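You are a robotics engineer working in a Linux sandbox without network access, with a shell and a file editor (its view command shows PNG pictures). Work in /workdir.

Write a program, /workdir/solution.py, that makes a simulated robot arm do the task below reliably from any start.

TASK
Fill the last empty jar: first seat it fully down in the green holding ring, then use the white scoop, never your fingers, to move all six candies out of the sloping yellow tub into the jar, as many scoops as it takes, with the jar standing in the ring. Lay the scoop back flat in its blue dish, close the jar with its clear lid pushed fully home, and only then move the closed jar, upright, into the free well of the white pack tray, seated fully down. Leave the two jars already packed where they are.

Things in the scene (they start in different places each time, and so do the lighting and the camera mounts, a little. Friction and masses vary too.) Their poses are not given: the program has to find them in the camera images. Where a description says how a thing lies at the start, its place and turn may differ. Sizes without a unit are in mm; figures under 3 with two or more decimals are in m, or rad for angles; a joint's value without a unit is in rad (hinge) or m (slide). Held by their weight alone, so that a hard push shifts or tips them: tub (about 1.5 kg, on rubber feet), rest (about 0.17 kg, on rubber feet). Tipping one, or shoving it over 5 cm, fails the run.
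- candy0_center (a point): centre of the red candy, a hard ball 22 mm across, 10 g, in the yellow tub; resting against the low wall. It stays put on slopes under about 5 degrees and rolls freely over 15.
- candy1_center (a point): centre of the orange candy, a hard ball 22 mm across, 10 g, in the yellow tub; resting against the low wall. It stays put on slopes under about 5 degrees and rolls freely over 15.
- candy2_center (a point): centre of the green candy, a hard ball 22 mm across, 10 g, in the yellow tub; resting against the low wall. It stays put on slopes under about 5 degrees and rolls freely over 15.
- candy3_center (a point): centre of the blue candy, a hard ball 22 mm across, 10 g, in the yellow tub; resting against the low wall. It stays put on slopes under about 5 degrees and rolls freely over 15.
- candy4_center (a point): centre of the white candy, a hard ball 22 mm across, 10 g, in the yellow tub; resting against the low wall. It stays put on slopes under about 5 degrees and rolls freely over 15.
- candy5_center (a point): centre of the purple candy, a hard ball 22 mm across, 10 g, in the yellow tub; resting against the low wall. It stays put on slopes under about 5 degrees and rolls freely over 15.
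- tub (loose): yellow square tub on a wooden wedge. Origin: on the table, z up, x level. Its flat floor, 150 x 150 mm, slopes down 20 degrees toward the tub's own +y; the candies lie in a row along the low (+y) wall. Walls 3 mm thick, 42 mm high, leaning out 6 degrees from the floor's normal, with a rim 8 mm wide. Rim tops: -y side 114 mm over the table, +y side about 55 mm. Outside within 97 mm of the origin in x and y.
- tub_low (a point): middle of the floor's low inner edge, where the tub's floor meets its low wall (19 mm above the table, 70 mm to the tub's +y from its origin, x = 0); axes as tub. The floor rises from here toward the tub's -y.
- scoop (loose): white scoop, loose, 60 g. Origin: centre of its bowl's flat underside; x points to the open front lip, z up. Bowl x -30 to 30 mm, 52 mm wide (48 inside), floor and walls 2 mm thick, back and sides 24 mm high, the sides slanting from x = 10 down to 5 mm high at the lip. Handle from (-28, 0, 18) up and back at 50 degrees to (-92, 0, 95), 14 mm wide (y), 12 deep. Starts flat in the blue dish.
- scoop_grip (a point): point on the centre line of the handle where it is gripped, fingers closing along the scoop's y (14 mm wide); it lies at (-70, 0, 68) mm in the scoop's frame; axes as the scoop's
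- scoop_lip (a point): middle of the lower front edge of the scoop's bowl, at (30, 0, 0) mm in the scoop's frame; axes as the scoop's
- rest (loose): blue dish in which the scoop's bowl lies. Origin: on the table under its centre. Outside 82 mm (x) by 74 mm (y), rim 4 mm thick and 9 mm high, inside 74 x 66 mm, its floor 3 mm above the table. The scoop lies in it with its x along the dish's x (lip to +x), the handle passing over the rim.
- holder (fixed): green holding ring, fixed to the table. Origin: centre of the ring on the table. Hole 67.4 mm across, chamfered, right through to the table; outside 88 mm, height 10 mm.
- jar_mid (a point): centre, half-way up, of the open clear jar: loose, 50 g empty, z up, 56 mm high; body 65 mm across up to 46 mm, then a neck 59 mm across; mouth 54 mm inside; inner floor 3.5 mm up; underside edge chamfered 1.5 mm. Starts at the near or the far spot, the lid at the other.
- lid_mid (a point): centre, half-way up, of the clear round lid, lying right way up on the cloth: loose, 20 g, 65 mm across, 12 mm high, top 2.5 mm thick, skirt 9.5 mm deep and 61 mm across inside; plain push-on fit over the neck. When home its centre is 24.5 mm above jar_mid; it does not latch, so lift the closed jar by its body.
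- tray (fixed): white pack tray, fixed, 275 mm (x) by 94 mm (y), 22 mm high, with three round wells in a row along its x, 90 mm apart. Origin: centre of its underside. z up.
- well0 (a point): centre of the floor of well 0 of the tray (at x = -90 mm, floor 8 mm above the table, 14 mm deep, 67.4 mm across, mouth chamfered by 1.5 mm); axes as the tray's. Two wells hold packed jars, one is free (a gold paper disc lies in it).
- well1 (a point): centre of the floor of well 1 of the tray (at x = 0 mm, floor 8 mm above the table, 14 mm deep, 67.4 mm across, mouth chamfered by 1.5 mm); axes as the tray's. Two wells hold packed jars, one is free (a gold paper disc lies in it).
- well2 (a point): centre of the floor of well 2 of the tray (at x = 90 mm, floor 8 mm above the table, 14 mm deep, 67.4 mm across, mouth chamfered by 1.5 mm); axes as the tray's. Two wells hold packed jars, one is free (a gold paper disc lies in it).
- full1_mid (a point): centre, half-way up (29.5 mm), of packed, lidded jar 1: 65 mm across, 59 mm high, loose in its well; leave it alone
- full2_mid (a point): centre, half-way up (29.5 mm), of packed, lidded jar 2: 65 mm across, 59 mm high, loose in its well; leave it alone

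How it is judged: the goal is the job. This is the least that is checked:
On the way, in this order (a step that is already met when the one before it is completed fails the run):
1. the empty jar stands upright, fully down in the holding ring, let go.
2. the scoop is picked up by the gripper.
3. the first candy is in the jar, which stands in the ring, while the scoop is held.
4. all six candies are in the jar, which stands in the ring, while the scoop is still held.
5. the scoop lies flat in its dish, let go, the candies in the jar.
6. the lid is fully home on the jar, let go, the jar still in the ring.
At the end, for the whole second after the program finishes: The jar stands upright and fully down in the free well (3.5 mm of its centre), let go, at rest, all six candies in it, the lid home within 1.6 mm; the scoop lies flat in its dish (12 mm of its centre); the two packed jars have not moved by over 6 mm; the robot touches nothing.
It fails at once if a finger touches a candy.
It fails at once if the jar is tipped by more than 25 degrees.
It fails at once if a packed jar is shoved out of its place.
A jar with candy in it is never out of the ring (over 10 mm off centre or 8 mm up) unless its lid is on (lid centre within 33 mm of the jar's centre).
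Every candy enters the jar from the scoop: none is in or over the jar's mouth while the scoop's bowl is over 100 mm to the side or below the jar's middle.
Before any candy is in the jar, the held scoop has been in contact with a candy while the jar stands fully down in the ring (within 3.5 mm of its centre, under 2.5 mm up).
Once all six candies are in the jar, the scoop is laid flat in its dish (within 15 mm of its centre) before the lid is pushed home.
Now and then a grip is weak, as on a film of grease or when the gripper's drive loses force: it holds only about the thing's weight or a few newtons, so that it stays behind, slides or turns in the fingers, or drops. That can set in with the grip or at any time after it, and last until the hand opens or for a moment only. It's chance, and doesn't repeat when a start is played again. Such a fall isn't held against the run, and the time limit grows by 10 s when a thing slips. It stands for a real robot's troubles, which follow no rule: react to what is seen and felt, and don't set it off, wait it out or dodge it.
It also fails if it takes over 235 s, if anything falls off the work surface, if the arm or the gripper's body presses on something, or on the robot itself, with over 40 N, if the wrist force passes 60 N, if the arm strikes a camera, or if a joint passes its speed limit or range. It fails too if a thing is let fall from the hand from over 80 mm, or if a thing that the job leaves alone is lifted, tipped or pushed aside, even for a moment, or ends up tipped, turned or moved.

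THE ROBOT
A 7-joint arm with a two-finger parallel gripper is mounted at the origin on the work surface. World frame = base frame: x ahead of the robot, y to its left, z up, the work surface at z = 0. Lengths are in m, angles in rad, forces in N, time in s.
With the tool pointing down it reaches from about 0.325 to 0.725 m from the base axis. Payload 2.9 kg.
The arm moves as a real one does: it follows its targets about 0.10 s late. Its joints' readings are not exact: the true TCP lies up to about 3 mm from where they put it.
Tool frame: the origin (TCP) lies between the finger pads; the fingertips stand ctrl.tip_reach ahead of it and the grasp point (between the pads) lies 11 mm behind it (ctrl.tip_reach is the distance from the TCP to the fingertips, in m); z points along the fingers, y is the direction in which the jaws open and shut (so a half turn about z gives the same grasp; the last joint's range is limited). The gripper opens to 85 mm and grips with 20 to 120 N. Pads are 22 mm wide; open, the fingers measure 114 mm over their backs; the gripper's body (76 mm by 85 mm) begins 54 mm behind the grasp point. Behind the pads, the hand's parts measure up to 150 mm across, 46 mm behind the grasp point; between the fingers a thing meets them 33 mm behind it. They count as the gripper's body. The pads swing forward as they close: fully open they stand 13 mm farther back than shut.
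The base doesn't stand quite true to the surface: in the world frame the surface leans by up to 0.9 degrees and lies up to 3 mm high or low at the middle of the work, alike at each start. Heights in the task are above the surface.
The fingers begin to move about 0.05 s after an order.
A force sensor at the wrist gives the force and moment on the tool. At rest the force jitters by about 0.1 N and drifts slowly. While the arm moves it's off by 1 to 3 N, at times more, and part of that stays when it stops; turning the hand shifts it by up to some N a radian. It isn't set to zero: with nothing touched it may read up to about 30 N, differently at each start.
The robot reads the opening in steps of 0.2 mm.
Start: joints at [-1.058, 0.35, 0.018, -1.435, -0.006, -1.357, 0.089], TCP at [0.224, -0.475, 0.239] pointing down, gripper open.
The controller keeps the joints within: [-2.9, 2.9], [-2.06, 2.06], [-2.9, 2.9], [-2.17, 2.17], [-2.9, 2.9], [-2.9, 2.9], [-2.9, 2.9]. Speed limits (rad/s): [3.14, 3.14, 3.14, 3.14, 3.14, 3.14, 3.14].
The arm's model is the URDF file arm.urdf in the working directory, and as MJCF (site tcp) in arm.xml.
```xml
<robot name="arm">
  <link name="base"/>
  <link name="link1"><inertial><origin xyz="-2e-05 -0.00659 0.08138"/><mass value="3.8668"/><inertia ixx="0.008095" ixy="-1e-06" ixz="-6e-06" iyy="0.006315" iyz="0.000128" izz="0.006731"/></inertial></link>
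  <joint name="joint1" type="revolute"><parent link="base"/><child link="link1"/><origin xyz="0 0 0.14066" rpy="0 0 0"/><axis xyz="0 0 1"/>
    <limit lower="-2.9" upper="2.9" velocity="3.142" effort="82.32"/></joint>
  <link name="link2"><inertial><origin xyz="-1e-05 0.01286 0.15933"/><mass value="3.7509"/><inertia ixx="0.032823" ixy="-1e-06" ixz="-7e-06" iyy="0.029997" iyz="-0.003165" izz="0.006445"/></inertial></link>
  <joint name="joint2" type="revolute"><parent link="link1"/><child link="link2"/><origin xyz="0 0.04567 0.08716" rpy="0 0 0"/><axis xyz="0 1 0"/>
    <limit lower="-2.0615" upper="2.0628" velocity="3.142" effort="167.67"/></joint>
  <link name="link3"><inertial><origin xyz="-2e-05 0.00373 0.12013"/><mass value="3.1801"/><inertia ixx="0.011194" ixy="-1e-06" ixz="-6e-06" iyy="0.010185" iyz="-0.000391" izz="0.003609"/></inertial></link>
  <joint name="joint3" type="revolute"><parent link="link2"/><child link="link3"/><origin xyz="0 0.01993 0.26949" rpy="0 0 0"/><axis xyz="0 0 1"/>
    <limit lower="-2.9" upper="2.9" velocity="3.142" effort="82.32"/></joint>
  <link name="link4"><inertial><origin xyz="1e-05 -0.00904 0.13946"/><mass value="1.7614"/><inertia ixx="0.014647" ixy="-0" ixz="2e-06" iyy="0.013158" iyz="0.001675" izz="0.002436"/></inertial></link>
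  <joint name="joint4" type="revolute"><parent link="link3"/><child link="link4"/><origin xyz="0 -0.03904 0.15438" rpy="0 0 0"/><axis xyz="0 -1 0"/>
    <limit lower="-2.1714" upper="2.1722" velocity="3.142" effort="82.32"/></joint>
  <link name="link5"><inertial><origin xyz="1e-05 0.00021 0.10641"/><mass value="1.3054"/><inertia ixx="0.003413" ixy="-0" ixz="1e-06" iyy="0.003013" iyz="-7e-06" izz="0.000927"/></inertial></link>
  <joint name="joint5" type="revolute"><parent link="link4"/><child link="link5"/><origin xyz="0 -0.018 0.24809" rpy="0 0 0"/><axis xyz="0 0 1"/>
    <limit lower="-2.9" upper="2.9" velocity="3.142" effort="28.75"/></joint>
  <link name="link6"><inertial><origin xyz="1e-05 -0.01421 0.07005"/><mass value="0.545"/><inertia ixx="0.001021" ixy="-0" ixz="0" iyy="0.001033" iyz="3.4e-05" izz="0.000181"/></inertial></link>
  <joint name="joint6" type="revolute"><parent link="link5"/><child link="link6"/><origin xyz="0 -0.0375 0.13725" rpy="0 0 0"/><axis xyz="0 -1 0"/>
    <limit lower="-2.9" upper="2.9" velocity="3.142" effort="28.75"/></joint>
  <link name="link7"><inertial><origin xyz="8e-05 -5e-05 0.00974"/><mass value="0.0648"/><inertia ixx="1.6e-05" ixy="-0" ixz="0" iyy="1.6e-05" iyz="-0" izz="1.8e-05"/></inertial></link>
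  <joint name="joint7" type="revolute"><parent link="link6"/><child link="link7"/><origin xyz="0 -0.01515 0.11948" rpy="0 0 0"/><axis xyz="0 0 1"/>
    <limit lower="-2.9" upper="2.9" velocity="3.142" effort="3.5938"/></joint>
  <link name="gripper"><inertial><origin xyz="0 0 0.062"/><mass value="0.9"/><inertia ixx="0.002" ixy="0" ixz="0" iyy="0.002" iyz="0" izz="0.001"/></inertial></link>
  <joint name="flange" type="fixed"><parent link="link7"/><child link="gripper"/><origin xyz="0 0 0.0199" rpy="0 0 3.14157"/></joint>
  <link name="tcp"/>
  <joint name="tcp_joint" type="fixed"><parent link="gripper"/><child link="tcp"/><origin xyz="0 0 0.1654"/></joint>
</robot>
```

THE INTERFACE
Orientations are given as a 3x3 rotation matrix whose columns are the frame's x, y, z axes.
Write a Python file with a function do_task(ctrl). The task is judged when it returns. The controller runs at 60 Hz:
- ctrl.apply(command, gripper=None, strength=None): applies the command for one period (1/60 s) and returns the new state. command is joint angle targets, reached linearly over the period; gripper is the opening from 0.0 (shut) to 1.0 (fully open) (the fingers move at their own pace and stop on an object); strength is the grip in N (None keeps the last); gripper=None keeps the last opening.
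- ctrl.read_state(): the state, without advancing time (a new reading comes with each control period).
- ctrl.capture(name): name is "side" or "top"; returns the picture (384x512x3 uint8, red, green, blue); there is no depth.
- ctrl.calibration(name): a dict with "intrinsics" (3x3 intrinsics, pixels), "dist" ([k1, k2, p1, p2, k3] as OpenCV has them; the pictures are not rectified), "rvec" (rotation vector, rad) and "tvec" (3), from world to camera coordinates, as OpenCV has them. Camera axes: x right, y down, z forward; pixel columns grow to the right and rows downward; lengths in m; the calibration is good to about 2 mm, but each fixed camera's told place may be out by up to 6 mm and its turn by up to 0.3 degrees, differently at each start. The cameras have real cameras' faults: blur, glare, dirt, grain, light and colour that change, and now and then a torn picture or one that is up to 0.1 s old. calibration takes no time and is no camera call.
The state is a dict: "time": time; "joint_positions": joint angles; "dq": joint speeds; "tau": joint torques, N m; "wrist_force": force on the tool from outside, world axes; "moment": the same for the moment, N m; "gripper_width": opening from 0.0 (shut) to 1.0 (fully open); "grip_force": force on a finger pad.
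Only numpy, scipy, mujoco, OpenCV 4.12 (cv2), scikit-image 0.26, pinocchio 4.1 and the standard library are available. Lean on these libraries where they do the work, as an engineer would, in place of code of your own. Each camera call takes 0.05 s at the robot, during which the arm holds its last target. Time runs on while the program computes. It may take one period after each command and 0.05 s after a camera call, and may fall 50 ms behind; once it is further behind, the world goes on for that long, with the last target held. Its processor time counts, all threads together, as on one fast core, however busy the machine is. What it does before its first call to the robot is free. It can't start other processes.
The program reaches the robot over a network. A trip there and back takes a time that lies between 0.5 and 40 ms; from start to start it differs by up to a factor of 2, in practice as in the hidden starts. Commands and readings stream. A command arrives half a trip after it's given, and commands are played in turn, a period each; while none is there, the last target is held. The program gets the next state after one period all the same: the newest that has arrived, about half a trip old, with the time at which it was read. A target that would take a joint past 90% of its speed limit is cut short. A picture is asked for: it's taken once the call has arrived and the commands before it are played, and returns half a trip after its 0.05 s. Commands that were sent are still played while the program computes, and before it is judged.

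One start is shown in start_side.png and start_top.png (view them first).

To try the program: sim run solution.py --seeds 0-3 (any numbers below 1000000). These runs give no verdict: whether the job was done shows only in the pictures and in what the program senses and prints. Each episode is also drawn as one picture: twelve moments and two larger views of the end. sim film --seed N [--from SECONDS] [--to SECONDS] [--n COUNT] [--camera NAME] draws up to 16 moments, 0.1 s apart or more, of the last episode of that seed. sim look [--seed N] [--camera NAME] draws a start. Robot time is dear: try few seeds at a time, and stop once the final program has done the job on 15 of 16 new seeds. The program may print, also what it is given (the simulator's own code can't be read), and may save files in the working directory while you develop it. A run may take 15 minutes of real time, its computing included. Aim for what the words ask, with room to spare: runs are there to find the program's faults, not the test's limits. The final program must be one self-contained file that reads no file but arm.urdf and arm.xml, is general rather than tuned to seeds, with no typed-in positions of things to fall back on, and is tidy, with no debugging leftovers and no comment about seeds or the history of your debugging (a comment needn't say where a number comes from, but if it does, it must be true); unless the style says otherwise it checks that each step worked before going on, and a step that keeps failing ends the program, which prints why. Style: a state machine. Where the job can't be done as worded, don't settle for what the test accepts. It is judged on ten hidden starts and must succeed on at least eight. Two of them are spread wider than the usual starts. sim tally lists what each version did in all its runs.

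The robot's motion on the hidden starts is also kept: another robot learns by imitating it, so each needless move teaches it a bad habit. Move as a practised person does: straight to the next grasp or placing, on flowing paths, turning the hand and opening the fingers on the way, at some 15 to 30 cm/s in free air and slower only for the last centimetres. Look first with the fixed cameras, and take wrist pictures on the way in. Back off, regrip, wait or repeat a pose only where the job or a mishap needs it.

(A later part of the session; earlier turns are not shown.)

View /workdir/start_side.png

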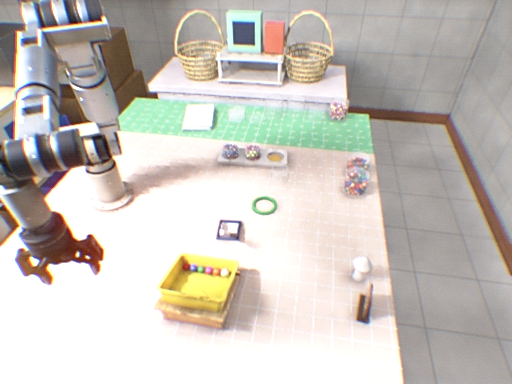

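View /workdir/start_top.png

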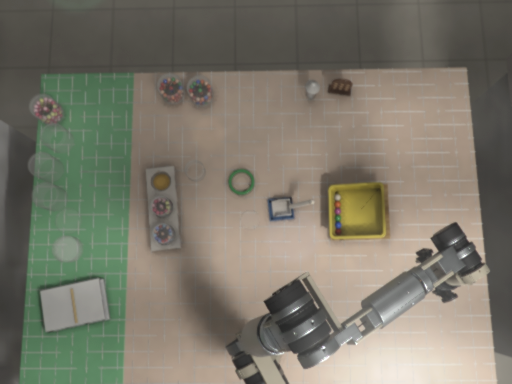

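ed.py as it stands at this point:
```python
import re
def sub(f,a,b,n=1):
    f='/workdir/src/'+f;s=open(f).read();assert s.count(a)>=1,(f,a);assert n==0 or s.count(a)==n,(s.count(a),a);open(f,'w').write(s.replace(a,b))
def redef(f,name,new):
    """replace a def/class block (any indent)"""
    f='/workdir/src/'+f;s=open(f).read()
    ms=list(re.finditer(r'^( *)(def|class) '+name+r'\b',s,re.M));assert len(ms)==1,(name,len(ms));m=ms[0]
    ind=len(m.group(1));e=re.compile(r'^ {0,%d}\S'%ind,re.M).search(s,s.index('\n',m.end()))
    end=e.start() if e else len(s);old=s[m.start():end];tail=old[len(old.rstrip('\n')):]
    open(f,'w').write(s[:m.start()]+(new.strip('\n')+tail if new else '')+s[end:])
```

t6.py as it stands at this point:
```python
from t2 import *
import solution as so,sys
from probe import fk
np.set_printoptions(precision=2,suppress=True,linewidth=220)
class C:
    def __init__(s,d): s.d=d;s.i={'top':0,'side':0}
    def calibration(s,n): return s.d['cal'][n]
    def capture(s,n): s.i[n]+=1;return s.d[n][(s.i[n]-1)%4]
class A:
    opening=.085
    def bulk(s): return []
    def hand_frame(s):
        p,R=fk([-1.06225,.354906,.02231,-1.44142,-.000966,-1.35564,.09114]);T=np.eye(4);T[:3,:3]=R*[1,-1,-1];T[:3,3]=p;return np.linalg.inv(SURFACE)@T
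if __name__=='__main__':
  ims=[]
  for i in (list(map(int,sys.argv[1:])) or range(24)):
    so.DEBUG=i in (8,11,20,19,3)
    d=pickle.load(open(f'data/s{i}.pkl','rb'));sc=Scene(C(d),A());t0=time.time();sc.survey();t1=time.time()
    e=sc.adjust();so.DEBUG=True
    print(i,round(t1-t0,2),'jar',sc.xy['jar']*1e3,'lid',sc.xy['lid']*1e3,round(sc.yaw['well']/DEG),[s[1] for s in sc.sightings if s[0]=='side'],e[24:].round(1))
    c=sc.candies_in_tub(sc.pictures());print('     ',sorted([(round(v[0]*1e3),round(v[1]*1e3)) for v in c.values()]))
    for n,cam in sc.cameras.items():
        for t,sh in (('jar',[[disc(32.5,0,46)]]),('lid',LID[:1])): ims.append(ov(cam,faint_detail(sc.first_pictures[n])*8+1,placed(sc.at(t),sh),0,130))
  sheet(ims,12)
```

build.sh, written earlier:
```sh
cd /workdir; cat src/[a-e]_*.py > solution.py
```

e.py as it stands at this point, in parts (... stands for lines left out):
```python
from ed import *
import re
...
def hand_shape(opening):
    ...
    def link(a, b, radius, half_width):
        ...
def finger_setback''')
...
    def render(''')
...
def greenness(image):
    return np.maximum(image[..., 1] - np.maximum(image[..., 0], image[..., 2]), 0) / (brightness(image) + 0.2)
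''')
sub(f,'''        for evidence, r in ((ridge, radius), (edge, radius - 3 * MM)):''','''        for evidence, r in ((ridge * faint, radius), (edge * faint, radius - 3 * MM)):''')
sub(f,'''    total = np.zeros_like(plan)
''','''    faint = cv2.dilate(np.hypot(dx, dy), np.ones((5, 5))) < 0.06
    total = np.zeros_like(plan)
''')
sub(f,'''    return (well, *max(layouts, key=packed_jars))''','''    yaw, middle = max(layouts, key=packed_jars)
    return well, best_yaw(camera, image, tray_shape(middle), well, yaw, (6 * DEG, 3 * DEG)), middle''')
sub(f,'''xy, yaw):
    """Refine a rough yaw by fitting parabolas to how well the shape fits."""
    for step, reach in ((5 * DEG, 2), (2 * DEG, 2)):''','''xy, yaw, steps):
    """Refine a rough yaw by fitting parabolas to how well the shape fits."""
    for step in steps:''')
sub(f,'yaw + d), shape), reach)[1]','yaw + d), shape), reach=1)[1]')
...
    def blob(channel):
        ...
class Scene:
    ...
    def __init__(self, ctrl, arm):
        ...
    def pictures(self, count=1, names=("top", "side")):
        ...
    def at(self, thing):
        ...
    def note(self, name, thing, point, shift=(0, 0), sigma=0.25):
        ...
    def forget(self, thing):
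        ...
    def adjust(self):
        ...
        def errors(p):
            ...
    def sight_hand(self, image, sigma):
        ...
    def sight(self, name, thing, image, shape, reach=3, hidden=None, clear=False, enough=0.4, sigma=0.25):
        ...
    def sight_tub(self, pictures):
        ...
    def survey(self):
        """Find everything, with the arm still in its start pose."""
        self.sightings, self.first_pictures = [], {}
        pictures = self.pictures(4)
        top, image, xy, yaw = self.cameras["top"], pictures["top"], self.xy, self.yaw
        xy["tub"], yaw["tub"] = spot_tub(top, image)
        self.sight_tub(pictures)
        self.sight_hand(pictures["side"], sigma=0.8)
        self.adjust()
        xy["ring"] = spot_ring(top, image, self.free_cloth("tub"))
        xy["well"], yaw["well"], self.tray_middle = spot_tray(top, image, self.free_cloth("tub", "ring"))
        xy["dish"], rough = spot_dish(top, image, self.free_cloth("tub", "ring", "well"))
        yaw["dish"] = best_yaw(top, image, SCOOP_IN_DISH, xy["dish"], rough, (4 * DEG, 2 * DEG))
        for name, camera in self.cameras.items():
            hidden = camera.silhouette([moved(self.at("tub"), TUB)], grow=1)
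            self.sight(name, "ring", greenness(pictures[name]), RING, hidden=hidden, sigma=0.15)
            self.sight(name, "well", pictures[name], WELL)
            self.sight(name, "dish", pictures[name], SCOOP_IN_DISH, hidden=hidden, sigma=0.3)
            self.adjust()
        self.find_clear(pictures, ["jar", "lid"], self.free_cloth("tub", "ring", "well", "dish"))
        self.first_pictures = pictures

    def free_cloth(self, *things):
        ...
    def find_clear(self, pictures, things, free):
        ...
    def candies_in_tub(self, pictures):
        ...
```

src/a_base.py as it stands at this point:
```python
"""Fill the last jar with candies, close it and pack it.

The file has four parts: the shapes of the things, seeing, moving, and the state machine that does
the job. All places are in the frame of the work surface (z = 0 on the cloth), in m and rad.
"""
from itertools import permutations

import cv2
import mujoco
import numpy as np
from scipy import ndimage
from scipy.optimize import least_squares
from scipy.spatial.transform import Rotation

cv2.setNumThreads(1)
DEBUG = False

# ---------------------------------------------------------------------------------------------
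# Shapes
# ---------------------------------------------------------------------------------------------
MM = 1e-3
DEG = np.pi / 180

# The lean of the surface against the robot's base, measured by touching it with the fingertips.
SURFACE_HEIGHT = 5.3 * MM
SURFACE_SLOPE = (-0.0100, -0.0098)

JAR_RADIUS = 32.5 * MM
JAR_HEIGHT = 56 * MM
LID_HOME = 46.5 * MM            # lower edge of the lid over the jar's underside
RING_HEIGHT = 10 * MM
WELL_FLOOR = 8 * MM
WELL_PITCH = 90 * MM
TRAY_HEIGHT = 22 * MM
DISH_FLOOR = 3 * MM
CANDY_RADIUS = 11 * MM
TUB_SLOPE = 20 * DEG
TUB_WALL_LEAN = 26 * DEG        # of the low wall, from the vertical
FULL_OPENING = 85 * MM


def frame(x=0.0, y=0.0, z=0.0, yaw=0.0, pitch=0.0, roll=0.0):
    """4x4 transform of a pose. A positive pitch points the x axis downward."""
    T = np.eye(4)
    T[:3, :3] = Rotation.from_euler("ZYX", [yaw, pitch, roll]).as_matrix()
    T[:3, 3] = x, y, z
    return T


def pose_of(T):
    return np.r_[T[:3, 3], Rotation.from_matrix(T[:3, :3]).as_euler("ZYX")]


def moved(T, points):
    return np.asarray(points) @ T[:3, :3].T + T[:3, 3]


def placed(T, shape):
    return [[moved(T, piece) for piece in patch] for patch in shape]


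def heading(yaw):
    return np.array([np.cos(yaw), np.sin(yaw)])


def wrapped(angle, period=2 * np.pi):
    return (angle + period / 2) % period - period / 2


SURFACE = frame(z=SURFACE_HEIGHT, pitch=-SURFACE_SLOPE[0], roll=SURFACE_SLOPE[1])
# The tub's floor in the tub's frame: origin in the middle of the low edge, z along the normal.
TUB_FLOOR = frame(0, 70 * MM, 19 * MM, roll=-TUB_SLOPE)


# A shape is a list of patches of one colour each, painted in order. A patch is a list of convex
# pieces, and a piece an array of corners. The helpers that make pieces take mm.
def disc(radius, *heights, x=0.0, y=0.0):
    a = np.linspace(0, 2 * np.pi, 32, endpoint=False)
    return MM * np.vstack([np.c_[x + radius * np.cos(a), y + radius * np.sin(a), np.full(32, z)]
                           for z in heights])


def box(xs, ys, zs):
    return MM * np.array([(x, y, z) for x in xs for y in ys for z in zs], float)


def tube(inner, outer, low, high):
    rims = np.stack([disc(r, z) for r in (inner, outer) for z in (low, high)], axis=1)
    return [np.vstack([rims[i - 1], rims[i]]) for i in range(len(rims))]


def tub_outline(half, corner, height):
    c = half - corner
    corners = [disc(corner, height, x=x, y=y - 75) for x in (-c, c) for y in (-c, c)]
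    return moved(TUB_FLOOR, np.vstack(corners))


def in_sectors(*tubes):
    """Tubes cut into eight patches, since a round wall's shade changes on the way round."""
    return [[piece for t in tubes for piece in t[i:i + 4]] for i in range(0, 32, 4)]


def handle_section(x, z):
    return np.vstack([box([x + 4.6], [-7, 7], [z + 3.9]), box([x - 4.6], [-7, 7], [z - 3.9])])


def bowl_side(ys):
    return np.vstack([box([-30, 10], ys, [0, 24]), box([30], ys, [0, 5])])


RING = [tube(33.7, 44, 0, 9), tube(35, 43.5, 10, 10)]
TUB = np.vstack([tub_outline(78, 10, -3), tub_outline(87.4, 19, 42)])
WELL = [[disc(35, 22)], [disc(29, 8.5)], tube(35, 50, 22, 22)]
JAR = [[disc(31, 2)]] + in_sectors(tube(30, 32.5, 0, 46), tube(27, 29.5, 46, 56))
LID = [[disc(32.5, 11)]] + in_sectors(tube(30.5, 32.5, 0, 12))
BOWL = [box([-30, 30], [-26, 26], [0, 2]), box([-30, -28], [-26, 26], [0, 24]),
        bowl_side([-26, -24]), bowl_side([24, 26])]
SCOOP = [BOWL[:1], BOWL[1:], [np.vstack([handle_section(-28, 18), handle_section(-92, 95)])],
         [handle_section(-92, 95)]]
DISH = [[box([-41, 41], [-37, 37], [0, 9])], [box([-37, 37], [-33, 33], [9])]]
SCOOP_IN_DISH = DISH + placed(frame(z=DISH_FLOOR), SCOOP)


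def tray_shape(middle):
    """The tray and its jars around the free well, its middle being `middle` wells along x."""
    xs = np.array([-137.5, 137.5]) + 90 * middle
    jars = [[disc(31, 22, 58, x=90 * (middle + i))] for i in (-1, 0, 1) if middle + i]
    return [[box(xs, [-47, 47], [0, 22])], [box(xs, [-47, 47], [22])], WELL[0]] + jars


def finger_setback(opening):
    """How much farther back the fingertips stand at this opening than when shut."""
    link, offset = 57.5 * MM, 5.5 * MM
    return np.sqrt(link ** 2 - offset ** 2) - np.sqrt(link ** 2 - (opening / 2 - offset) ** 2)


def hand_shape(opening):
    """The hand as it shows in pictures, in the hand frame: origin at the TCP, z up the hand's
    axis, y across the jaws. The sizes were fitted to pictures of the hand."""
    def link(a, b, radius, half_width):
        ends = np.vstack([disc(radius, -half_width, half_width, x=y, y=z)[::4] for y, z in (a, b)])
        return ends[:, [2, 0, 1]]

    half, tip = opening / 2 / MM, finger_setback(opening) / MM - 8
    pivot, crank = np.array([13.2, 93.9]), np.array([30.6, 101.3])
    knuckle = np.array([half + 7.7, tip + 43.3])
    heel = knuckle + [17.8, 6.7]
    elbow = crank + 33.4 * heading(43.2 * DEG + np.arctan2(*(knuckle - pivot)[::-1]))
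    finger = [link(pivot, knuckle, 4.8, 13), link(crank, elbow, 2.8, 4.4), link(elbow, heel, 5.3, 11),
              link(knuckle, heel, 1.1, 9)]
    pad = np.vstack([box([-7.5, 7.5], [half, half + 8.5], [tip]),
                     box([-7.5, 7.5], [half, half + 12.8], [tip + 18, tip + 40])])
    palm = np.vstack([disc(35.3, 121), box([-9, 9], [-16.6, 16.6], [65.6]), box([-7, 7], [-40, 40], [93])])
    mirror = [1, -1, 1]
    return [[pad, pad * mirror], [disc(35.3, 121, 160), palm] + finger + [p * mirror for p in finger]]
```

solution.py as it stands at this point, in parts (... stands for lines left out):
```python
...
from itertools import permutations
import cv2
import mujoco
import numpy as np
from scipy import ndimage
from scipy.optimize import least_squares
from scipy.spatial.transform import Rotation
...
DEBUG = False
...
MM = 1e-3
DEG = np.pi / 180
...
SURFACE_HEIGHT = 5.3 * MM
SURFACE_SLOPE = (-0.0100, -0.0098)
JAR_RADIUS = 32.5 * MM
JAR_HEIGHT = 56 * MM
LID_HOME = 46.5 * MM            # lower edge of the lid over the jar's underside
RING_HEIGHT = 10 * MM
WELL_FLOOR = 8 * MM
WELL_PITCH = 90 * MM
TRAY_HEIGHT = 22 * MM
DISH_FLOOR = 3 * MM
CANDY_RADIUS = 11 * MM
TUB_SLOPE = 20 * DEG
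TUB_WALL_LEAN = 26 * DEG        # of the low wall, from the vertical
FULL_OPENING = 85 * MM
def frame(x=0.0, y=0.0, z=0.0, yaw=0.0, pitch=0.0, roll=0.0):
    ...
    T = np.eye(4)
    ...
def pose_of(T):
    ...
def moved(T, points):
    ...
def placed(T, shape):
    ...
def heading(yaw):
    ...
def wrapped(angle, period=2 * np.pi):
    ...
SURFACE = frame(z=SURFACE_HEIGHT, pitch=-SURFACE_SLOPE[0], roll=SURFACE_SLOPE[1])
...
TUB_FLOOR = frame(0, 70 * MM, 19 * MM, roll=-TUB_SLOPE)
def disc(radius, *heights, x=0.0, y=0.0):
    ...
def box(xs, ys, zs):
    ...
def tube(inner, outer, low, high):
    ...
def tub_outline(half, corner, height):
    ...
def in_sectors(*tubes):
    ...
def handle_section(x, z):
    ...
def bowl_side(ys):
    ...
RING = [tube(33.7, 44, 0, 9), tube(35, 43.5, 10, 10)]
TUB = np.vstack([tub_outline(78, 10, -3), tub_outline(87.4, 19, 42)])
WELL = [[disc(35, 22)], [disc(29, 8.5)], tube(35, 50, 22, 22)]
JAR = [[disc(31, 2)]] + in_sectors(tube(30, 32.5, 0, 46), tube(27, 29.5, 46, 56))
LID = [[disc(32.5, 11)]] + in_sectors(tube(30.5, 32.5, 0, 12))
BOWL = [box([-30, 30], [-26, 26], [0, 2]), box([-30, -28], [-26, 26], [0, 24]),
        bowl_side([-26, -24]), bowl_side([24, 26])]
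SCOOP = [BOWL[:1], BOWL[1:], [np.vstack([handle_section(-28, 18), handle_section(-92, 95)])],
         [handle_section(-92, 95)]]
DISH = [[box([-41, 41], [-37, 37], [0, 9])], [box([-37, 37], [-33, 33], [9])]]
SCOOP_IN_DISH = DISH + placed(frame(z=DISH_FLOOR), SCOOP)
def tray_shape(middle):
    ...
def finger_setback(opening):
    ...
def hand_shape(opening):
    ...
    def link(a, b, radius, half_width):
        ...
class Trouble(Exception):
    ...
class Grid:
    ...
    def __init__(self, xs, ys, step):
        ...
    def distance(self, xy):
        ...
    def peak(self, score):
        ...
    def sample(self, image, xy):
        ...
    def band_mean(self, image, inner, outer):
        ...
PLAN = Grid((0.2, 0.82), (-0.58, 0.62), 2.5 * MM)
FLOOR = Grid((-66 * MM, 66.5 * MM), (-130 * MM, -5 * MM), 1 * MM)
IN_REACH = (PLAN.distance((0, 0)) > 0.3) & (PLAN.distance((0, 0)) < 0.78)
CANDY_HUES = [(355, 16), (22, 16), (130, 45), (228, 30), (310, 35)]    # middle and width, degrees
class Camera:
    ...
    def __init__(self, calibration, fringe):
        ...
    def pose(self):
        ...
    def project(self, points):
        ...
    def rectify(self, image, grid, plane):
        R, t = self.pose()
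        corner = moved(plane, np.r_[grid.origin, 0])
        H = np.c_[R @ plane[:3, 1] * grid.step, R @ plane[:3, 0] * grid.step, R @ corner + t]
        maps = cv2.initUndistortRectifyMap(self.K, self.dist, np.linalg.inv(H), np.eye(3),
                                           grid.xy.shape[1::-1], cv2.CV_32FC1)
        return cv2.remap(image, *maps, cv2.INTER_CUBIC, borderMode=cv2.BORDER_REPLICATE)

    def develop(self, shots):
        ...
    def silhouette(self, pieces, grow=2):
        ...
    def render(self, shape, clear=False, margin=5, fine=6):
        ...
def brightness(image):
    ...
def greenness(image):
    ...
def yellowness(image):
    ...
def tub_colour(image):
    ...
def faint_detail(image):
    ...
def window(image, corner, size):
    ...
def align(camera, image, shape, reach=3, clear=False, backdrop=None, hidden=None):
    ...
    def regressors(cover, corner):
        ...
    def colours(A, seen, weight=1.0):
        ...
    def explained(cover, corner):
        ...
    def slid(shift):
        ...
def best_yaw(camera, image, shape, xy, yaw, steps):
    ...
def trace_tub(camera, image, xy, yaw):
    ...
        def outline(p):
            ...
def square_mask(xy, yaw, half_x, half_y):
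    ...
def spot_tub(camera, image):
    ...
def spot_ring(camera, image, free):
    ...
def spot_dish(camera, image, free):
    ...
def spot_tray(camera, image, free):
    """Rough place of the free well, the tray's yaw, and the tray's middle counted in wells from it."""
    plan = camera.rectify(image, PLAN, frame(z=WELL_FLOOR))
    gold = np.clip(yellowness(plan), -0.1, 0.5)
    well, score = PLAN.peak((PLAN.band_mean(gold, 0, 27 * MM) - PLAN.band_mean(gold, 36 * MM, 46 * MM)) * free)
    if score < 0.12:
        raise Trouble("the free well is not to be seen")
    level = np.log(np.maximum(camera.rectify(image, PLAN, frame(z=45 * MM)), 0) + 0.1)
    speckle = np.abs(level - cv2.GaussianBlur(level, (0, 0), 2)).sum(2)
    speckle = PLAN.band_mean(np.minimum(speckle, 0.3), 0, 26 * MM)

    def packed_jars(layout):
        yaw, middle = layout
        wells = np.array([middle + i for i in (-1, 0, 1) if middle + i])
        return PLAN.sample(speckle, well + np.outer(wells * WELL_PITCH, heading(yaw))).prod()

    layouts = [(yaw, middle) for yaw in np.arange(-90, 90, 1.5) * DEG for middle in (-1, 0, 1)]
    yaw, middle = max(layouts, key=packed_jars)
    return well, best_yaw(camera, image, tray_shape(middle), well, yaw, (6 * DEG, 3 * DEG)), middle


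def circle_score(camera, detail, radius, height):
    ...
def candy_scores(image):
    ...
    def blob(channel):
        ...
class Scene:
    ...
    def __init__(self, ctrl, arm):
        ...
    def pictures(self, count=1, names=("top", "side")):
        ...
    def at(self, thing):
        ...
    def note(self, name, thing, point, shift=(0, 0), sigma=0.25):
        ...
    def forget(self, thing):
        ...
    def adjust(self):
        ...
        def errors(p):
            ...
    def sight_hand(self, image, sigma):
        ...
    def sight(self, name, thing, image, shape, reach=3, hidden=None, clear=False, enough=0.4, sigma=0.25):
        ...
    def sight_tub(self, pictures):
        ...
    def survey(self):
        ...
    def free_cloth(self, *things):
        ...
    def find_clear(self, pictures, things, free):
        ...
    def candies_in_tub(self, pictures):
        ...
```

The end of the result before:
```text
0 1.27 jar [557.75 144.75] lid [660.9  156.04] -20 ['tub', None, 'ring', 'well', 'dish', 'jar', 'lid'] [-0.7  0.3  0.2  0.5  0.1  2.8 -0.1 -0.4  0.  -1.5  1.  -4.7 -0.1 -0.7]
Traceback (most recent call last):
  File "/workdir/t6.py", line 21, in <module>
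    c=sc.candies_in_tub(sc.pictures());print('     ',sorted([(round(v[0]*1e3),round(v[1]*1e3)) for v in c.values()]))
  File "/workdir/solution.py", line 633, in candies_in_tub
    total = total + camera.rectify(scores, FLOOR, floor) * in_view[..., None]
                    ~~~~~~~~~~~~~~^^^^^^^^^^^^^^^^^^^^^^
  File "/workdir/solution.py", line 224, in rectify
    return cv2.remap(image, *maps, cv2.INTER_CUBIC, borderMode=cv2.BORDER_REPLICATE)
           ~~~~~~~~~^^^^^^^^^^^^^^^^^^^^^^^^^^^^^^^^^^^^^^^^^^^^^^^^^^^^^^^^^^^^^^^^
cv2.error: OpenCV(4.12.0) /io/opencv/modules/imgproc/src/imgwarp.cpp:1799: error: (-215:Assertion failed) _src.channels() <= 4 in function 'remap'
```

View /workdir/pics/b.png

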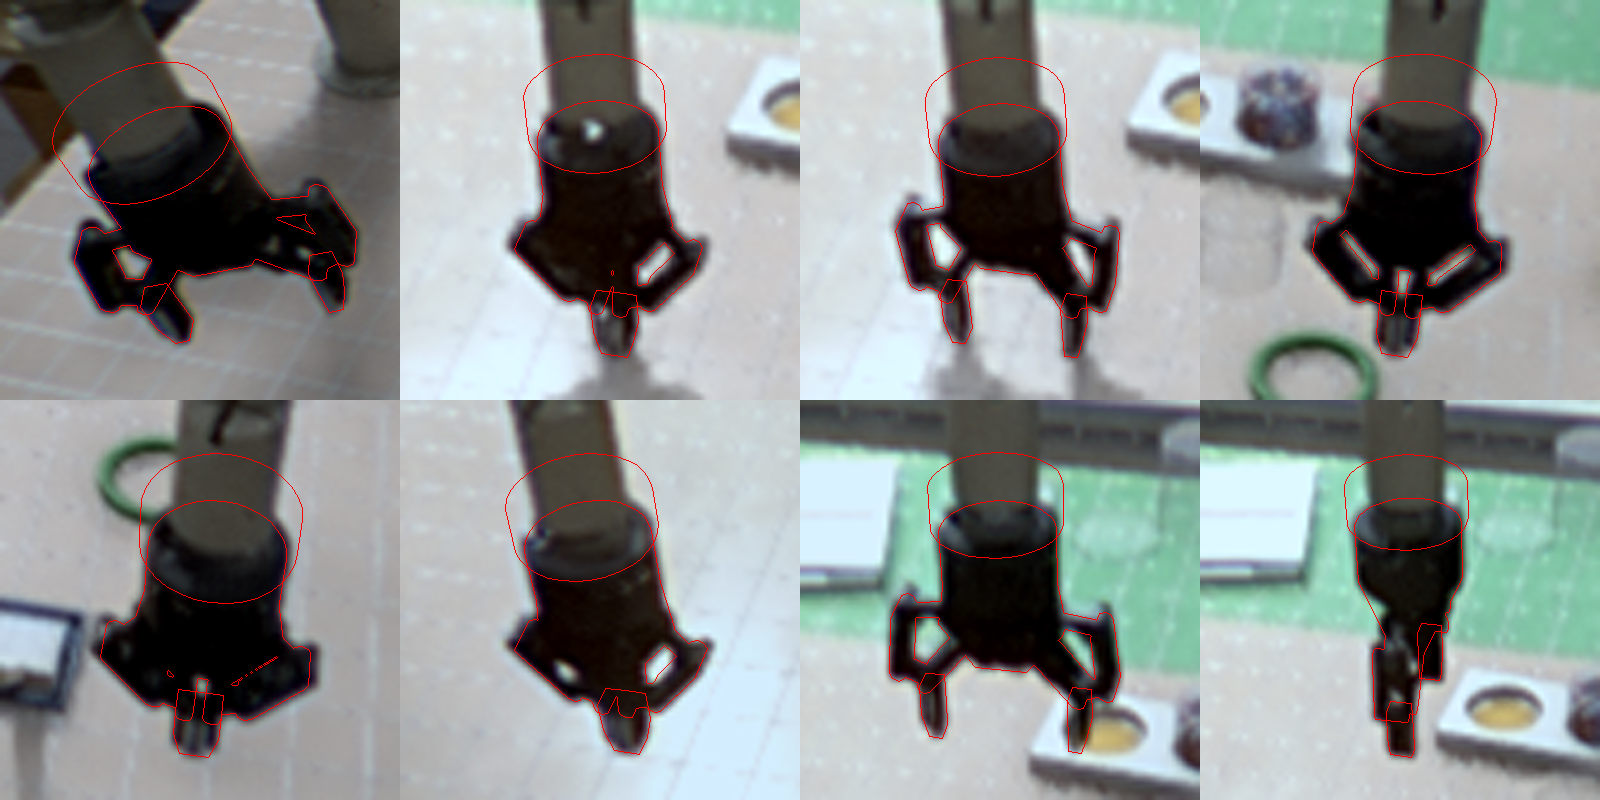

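```bash
cd /workdir; cat > e.py <<'E'
from ed import *
f='b_see.py'
sub(f,'cv2.remap(image, *maps, cv2.INTER_CUBIC,','cv2.remap(image, *maps, cv2.INTER_LINEAR,')
sub(f,'''    level = np.log(np.maximum(camera.rectify(image, PLAN, frame(z=45 * MM)), 0) + 0.1)
    speckle = np.abs(level - cv2.GaussianBlur(level, (0, 0), 2)).sum(2)
    speckle = PLAN.band_mean(np.minimum(speckle, 0.3), 0, 26 * MM)
''','''    level = np.log(camera.rectify(image, PLAN, frame(z=40 * MM))[..., 1] + 0.1)
    dark_disc = PLAN.band_mean(level, 36 * MM, 44 * MM) - PLAN.band_mean(level, 0, 30 * MM)
''')
sub(f,'PLAN.sample(speckle, well + np.outer(wells * WELL_PITCH, heading(yaw))).prod()','PLAN.sample(dark_disc, well + np.outer(wells * WELL_PITCH, heading(yaw))).sum()')
sub(f,'''    yaw, middle = max(layouts, key=packed_jars)
    return well, best_yaw(camera, image, tray_shape(middle), well, yaw, (6 * DEG, 3 * DEG)), middle''','''    return (well, *max(layouts, key=packed_jars))''')
redef('a_base.py','tray_shape','')
sub(f,'xy, yaw, steps):','xy, yaw):')
sub(f,'for step in steps:','for step in (4 * DEG, 2 * DEG):')
sub(f,'rough, (4 * DEG, 2 * DEG))','rough)')
E
python3 e.py; sh build.sh; export OMP_NUM_THREADS=1 OPENBLAS_NUM_THREADS=1; python3 t6.py
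```

View /workdir/pics/b.png

```text
0 0.79 jar [557.69 144.69] lid [660.85 156.06] -7 ['tub', None, 'ring', 'well', 'dish', 'jar', 'lid'] [-0.7  0.3  0.2  0.5 -0.   2.6  0.  -0.3  0.  -1.4  1.  -4.6 -0.1 -0.8]
[0.41 0.54 0.56 0.59 0.46 0.58]
      [(-59, -9), (-36, -7), (-14, -8), (9, -9), (33, -10), (55, -8)]
1 0.72 jar [545.39 161.17] lid [397.04 208.32] 4 ['tub', None, 'ring', 'well', 'dish', 'jar', 'lid'] [-1.4  1.7 -0.1  0.3 -0.1 -1.  -0.3  0.   0.6 -0.1  0.3  0.2  0.9  0.5]
[0.36 0.56 0.48 0.56 0.49 0.51]
      [(-63, -7), (-38, -8), (-18, -8), (4, -10), (29, -10), (54, -10)]
2 0.91 jar [678.87 165.6 ] lid [544.64  67.38] 10 ['tub', None, 'ring', 'well', 'dish', 'jar', 'lid'] [-1.1  0.9 -0.6  0.5 -0.2 -0.4 -0.1 -0.   0.8 -0.1  0.6 -0.1  0.3  0. ]
[0.29 0.54 0.48 0.54 0.51 0.53]
      [(-61, -8), (-35, -9), (-11, -8), (10, -9), (33, -8), (56, -9)]
    jar [0.4  0.22] 0.95 [0.78 0.54]
    lid [0.41 0.22] 0.95 [0.81 0.37]
    jar [0.6  0.13] 0.81 [0.5 0.2]
    lid [0.61 0.14] 0.81 [0.75 0.68]
    jar [0.42 0.41] 0.54 [0.09 0.23]
    lid [0.42 0.42] 0.54 [0.22 0.47]
    jar [ 0.52 -0.17] 0.53 [0.5  0.19]
    lid [ 0.52 -0.17] 0.53 [0.51 0.33]
3 0.83 jar [402.25 220.84] lid [607.76 134.26] -3 ['tub', None, 'ring', 'well', 'dish', 'jar', 'lid'] [ 0.4  1.8 -0.   0.9 -0.3 -0.4 -0.6 -0.2 -0.1 -0.1  0.4 -1.9  0.6  0.6]
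[0.24 0.57 0.52 0.52 0.43 0.54]
      [(-59, -9), (-34, -9), (-13, -9), (12, -8), (34, -8), (58, -10)]
4 1.01 jar [590.85 122.34] lid [473.86  92.6 ] 2 ['tub', None, 'ring', 'well', 'dish', 'jar', 'lid'] [-0.4 -1.1  0.2  0.1 -0.6  0.8  0.8 -1.   0.6 -0.2  0.1 -1.   0.1  3. ]
[0.28 0.54 0.47 0.53 0.48 0.58]
      [(-60, -11), (-39, -10), (-17, -11), (10, -11), (36, -11), (56, -12)]
5 0.99 jar [623.07 171.2 ] lid [533.13  43.98] 7 ['tub', None, 'ring', 'well', 'dish', 'jar'] [-1.1  2.1  0.2  0.6 -0.2 -0.2 -0.1  0.6  1.9 -3.5  0.3 -0.1]
[0.32 0.56 0.42 0.5  0.35 0.5 ]
      [(-64, -9), (-41, -12), (-20, -10), (4, -12), (28, -11), (52, -10)]
6 0.8 jar [474.71 107.08] lid [595.82 188.65] 12 ['tub', None, 'ring', 'well', 'dish', 'jar', 'lid'] [-0.   1.2 -0.2  1.  -0.6  1.4  0.8 -1.4  0.  -0.4  0.9 -1.6 -0.4 -1.2]
[0.31 0.54 0.55 0.52 0.47 0.6 ]
      [(-57, -10), (-37, -11), (-15, -12), (8, -10), (31, -11), (54, -11)]
7 0.8 jar [673.59  55.36] lid [453.63  98.18] -2 ['tub', None, 'ring', 'well', 'dish', 'jar', 'lid'] [-0.2  1.3  0.   0.7 -0.  -0.1 -0.3 -0.2  0.3  0.5  0.4 -1.  -0.1 -0.5]
[0.36 0.58 0.51 0.49 0.46 0.53]
      [(-57, -8), (-35, -9), (-13, -9), (14, -7), (35, -8), (58, -9)]
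    jar [0.47 0.1 ] 0.9 [0.64 0.28]
    lid [0.47 0.1 ] 0.9 [0.66 0.56]
    jar [0.57 0.05] 0.74 [0.41 0.47]
    lid [0.58 0.05] 0.74 [0.51 0.56]
    jar [ 0.64 -0.29] 0.64 [0.46 0.39]
    lid [ 0.65 -0.29] 0.64 [0.42 0.34]
    jar [0.34 0.41] 0.58 [0.19 0.32]
    lid [0.34 0.41] 0.58 [0.2  0.45]
8 0.74 jar [567.88  49.51] lid [475.08 103.48] 7 ['tub', None, 'ring', 'well', 'dish', 'jar', 'lid'] [-0.2  0.3  0.3  0.5 -0.1  0.7  0.9 -0.6 -0.1  0.1 -6.3 -1.8  1.5 -0.7]
[0.35 0.56 0.55 0.52 0.48 0.58]
      [(-60, -12), (-38, -11), (-16, -11), (8, -12), (32, -11), (48, -10)]
9 0.96 jar [658.44 160.37] lid [440.98 203.21] 10 ['tub', None, 'ring', 'well', 'dish', 'jar', 'lid'] [-0.4  0.6 -0.3  0.7  0.1  0.   0.3  0.2 -0.2 -1.7  0.4 -0.  -0.   0.1]
[0.36 0.56 0.56 0.53 0.43 0.51]
      [(-60, -8), (-39, -10), (-15, -9), (10, -9), (30, -7), (53, -7)]
10 1.0 jar [447.83 127.75] lid [662.54  19.41] 0 ['tub', None, 'ring', 'well', 'dish', 'jar', 'lid'] [-0.1  0.3  0.   1.6 -0.5  0.8  0.2  0.  -0.  -0.7  0.5 -7.6  0.4 -0.4]
[0.43 0.56 0.34 0.29 0.34 0.58]
      [(-59, -8), (-39, -8), (-16, -9), (5, -9), (30, -7), (52, -8)]
    jar [0.55 0.21] 0.6 [0.72 0.42]
    lid [0.55 0.22] 0.6 [0.71 0.69]
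    jar [0.61 0.01] 0.51 [0.77 0.66]
    lid [0.61 0.01] 0.51 [0.71 0.64]
    jar [ 0.59 -0.27] 0.5 [0.28 0.32]
    lid [ 0.59 -0.27] 0.5 [0.28 0.34]
    jar [ 0.6  -0.41] 0.49 [0.48 0.36]
    lid [ 0.61 -0.41] 0.49 [0.45 0.38]
11 0.82 jar [604.54  15.54] lid [552.23 213.71] 9 ['tub', None, 'ring', 'well', 'dish', 'jar', 'lid'] [ 0.2  1.2  0.4  0.2 -0.1 -3.1  1.1 -0.   0.   0.4 -7.5  0.6  0.2  2.4]
[0.36 0.55 0.47 0.53 0.19 0.56]
      [(-41, -11), (-13, -10), (7, -11), (32, -9), (55, -11)]
12 0.89 jar [643.4  206.01] lid [554.08 243.05] 10 ['tub', None, 'ring', 'well', 'dish', 'jar', 'lid'] [-1.   0.9 -0.1  1.2  0.1 -0.9  0.5  0.4  0.1  0.3  0.1  0.6  0.2 -1. ]
[0.32 0.53 0.53 0.54 0.49 0.61]
      [(-59, -12), (-36, -13), (-13, -12), (11, -12), (34, -11), (55, -11)]
13 0.89 jar [618.04  15.6 ] lid [418.27 209.4 ] 0 ['tub', None, 'ring', 'well', 'dish', 'jar', 'lid'] [-0.5  0.3 -0.1  0.8 -0.2 -2.7 -0.1  0.8  0.4  0.3  0.8  1.3  0.2 -0. ]
[0.23 0.53 0.36 0.49 0.46 0.5 ]
      [(-63, -9), (-38, -7), (-17, -8), (8, -9), (30, -7), (51, -8)]
14 1.04 jar [662.08 156.14] lid [502.33 173.39] 0 ['tub', None, 'ring', 'well', 'dish', 'jar', 'lid'] [ 0.1  0.9 -0.1 -0.1 -0.4 -1.6  0.1  0.   0.1 -0.1  0.6  0.6  0.3  1.8]
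[0.31 0.58 0.55 0.54 0.45 0.59]
      [(-57, -11), (-35, -10), (-10, -10), (11, -11), (36, -11), (58, -11)]
15 0.81 jar [477.45  88.83] lid [578.33  71.69] 10 ['tub', None, 'ring', 'well', 'dish', 'jar', 'lid'] [-0.8  1.4 -0.2  0.6 -0.2 -0.9  0.3  0.2  0.1  1.   0.7 -7.2  0.2  0.7]
[0.2  0.56 0.47 0.54 0.45 0.58]
      [(-35, -11), (-11, -11), (10, -10), (34, -12), (58, -12)]
16 0.75 jar [582.47 115.18] lid [705.92  76.96] 6 ['tub', None, 'ring', 'well', 'dish', 'jar', 'lid'] [-0.5  1.4  0.2 -0.4 -0.2 -1.1  0.2  0.4  0.   0.6  0.5 -5.7  0.1  2. ]
[0.33 0.53 0.47 0.54 0.43 0.58]
      [(-60, -11), (-38, -11), (-16, -10), (8, -11), (37, -11), (55, -11)]
17 1.12 jar [494.46 189.43] lid [657.73  59.23] 2 ['tub', None, 'ring', 'well', 'dish', 'jar', 'lid'] [-0.5  1.4  0.4  1.3  0.1 -0.5  0.2  0.1  0.1 -1.1  0.1 -0.2 -0.3  0.6]
[0.22 0.57 0.44 0.39 0.43 0.48]
      [(-62, -8), (-39, -8), (-16, -8), (10, -9), (30, -8), (53, -8)]
18 1.02 jar [591.05 166.15] lid [448.49  86.4 ] 2 ['tub', None, 'ring', 'well', 'dish', 'jar', 'lid'] [-0.8  0.1 -0.3  0.9  0.7 -2.   1.   0.3 -0.5  0.7 -2.9  6.3  0.2 -0.2]
[0.4  0.53 0.53 0.54 0.41 0.46]
      [(-60, -13), (-37, -11), (-15, -11), (10, -11), (35, -12), (59, -13)]
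    jar [0.58 0.1 ] 0.99 [0.77 0.7 ]
    lid [0.59 0.1 ] 0.99 [0.76 0.54]
    jar [0.5  0.02] 0.71 [0.36 0.24]
    lid [0.51 0.02] 0.71 [0.44 0.5 ]
    jar [0.58 0.47] 0.52 [0.21 0.32]
    lid [0.59 0.47] 0.52 [0.24 0.34]
    jar [0.29 0.47] 0.47 [0.2  0.28]
    lid [0.29 0.47] 0.47 [0.17 0.34]
19 1.03 jar [587.25 103.41] lid [506.04  16.8 ] 2 ['tub', None, 'ring', 'well', 'dish', 'jar', 'lid'] [-0.6  0.8 -0.9  0.3  0.3 -1.3  0.2  0.1  0.4 -0.2  0.3  0.1 -0.8  4. ]
[0.3  0.57 0.47 0.49 0.45 0.6 ]
      [(-61, -11), (-40, -12), (-15, -11), (8, -11), (28, -12), (55, -12)]
    jar [0.63 0.12] 0.85 [0.51 0.43]
    lid [0.63 0.12] 0.85 [0.58 0.64]
    jar [ 0.41 -0.44] 0.51 [0.61 0.25]
    lid [ 0.41 -0.45] 0.51 [0.49 0.21]
    jar [0.47 0.15] 0.5 [0.35 0.36]
    lid [0.47 0.15] 0.5 [0.34 0.48]
    jar [ 0.48 -0.38] 0.48 [0.32 0.36]
    lid [ 0.48 -0.38] 0.48 [0.25 0.23]
20 1.18 jar [ 400.8  -434.53] lid [635.  127.2] -3 ['tub', None, 'ring', 'well', 'dish', 'lid'] [-0.2  1.1 -0.1 -0.  -0.3  0.  -0.  -0.1 -0.2 -0.1  2.7 -1.7]
[0.28 0.58 0.5  0.55 0.48 0.36]
      [(-58, -7), (-38, -10), (-14, -10), (8, -9), (28, -11), (58, -10)]
21 1.11 jar [573.97 205.11] lid [474.67 247.26] 6 ['tub', None, 'ring', 'well', 'dish', 'jar', 'lid'] [ 0.4  0.1 -0.1  0.9 -0.5  1.1  0.1 -0.3  0.1 -0.3  0.4 -2.3  0.6 -0.9]
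[0.21 0.57 0.48 0.49 0.44 0.57]
      [(-58, -8), (-33, -7), (-10, -9), (14, -9), (36, -8), (61, -10)]
22 1.15 jar [423.23 186.81] lid [627.43 178.07] 9 ['tub', None, 'ring', 'well', 'dish', 'jar', 'lid'] [-0.3  0.3  0.6  0.7 -0.5  1.1  0.3 -0.2  0.4 -1.3  0.3 -2.7  0.2  0.2]
[0.44 0.56 0.56 0.61 0.51 0.58]
      [(-60, -8), (-35, -8), (-14, -8), (8, -8), (32, -8), (58, -8)]
23 1.13 jar [535.64  89.26] lid [676.11  14.85] -2 ['tub', None, 'ring', 'well', 'dish', 'jar', 'lid'] [-0.7  0.9  0.6  0.2 -0.  -1.5  0.5  0.3 -0.4  0.5  0.5  1.1  0.2 -0.4]
[0.27 0.56 0.35 0.52 0.45 0.57]
      [(-59, -9), (-37, -10), (-15, -10), (7, -9), (32, -10), (61, -12)]
```

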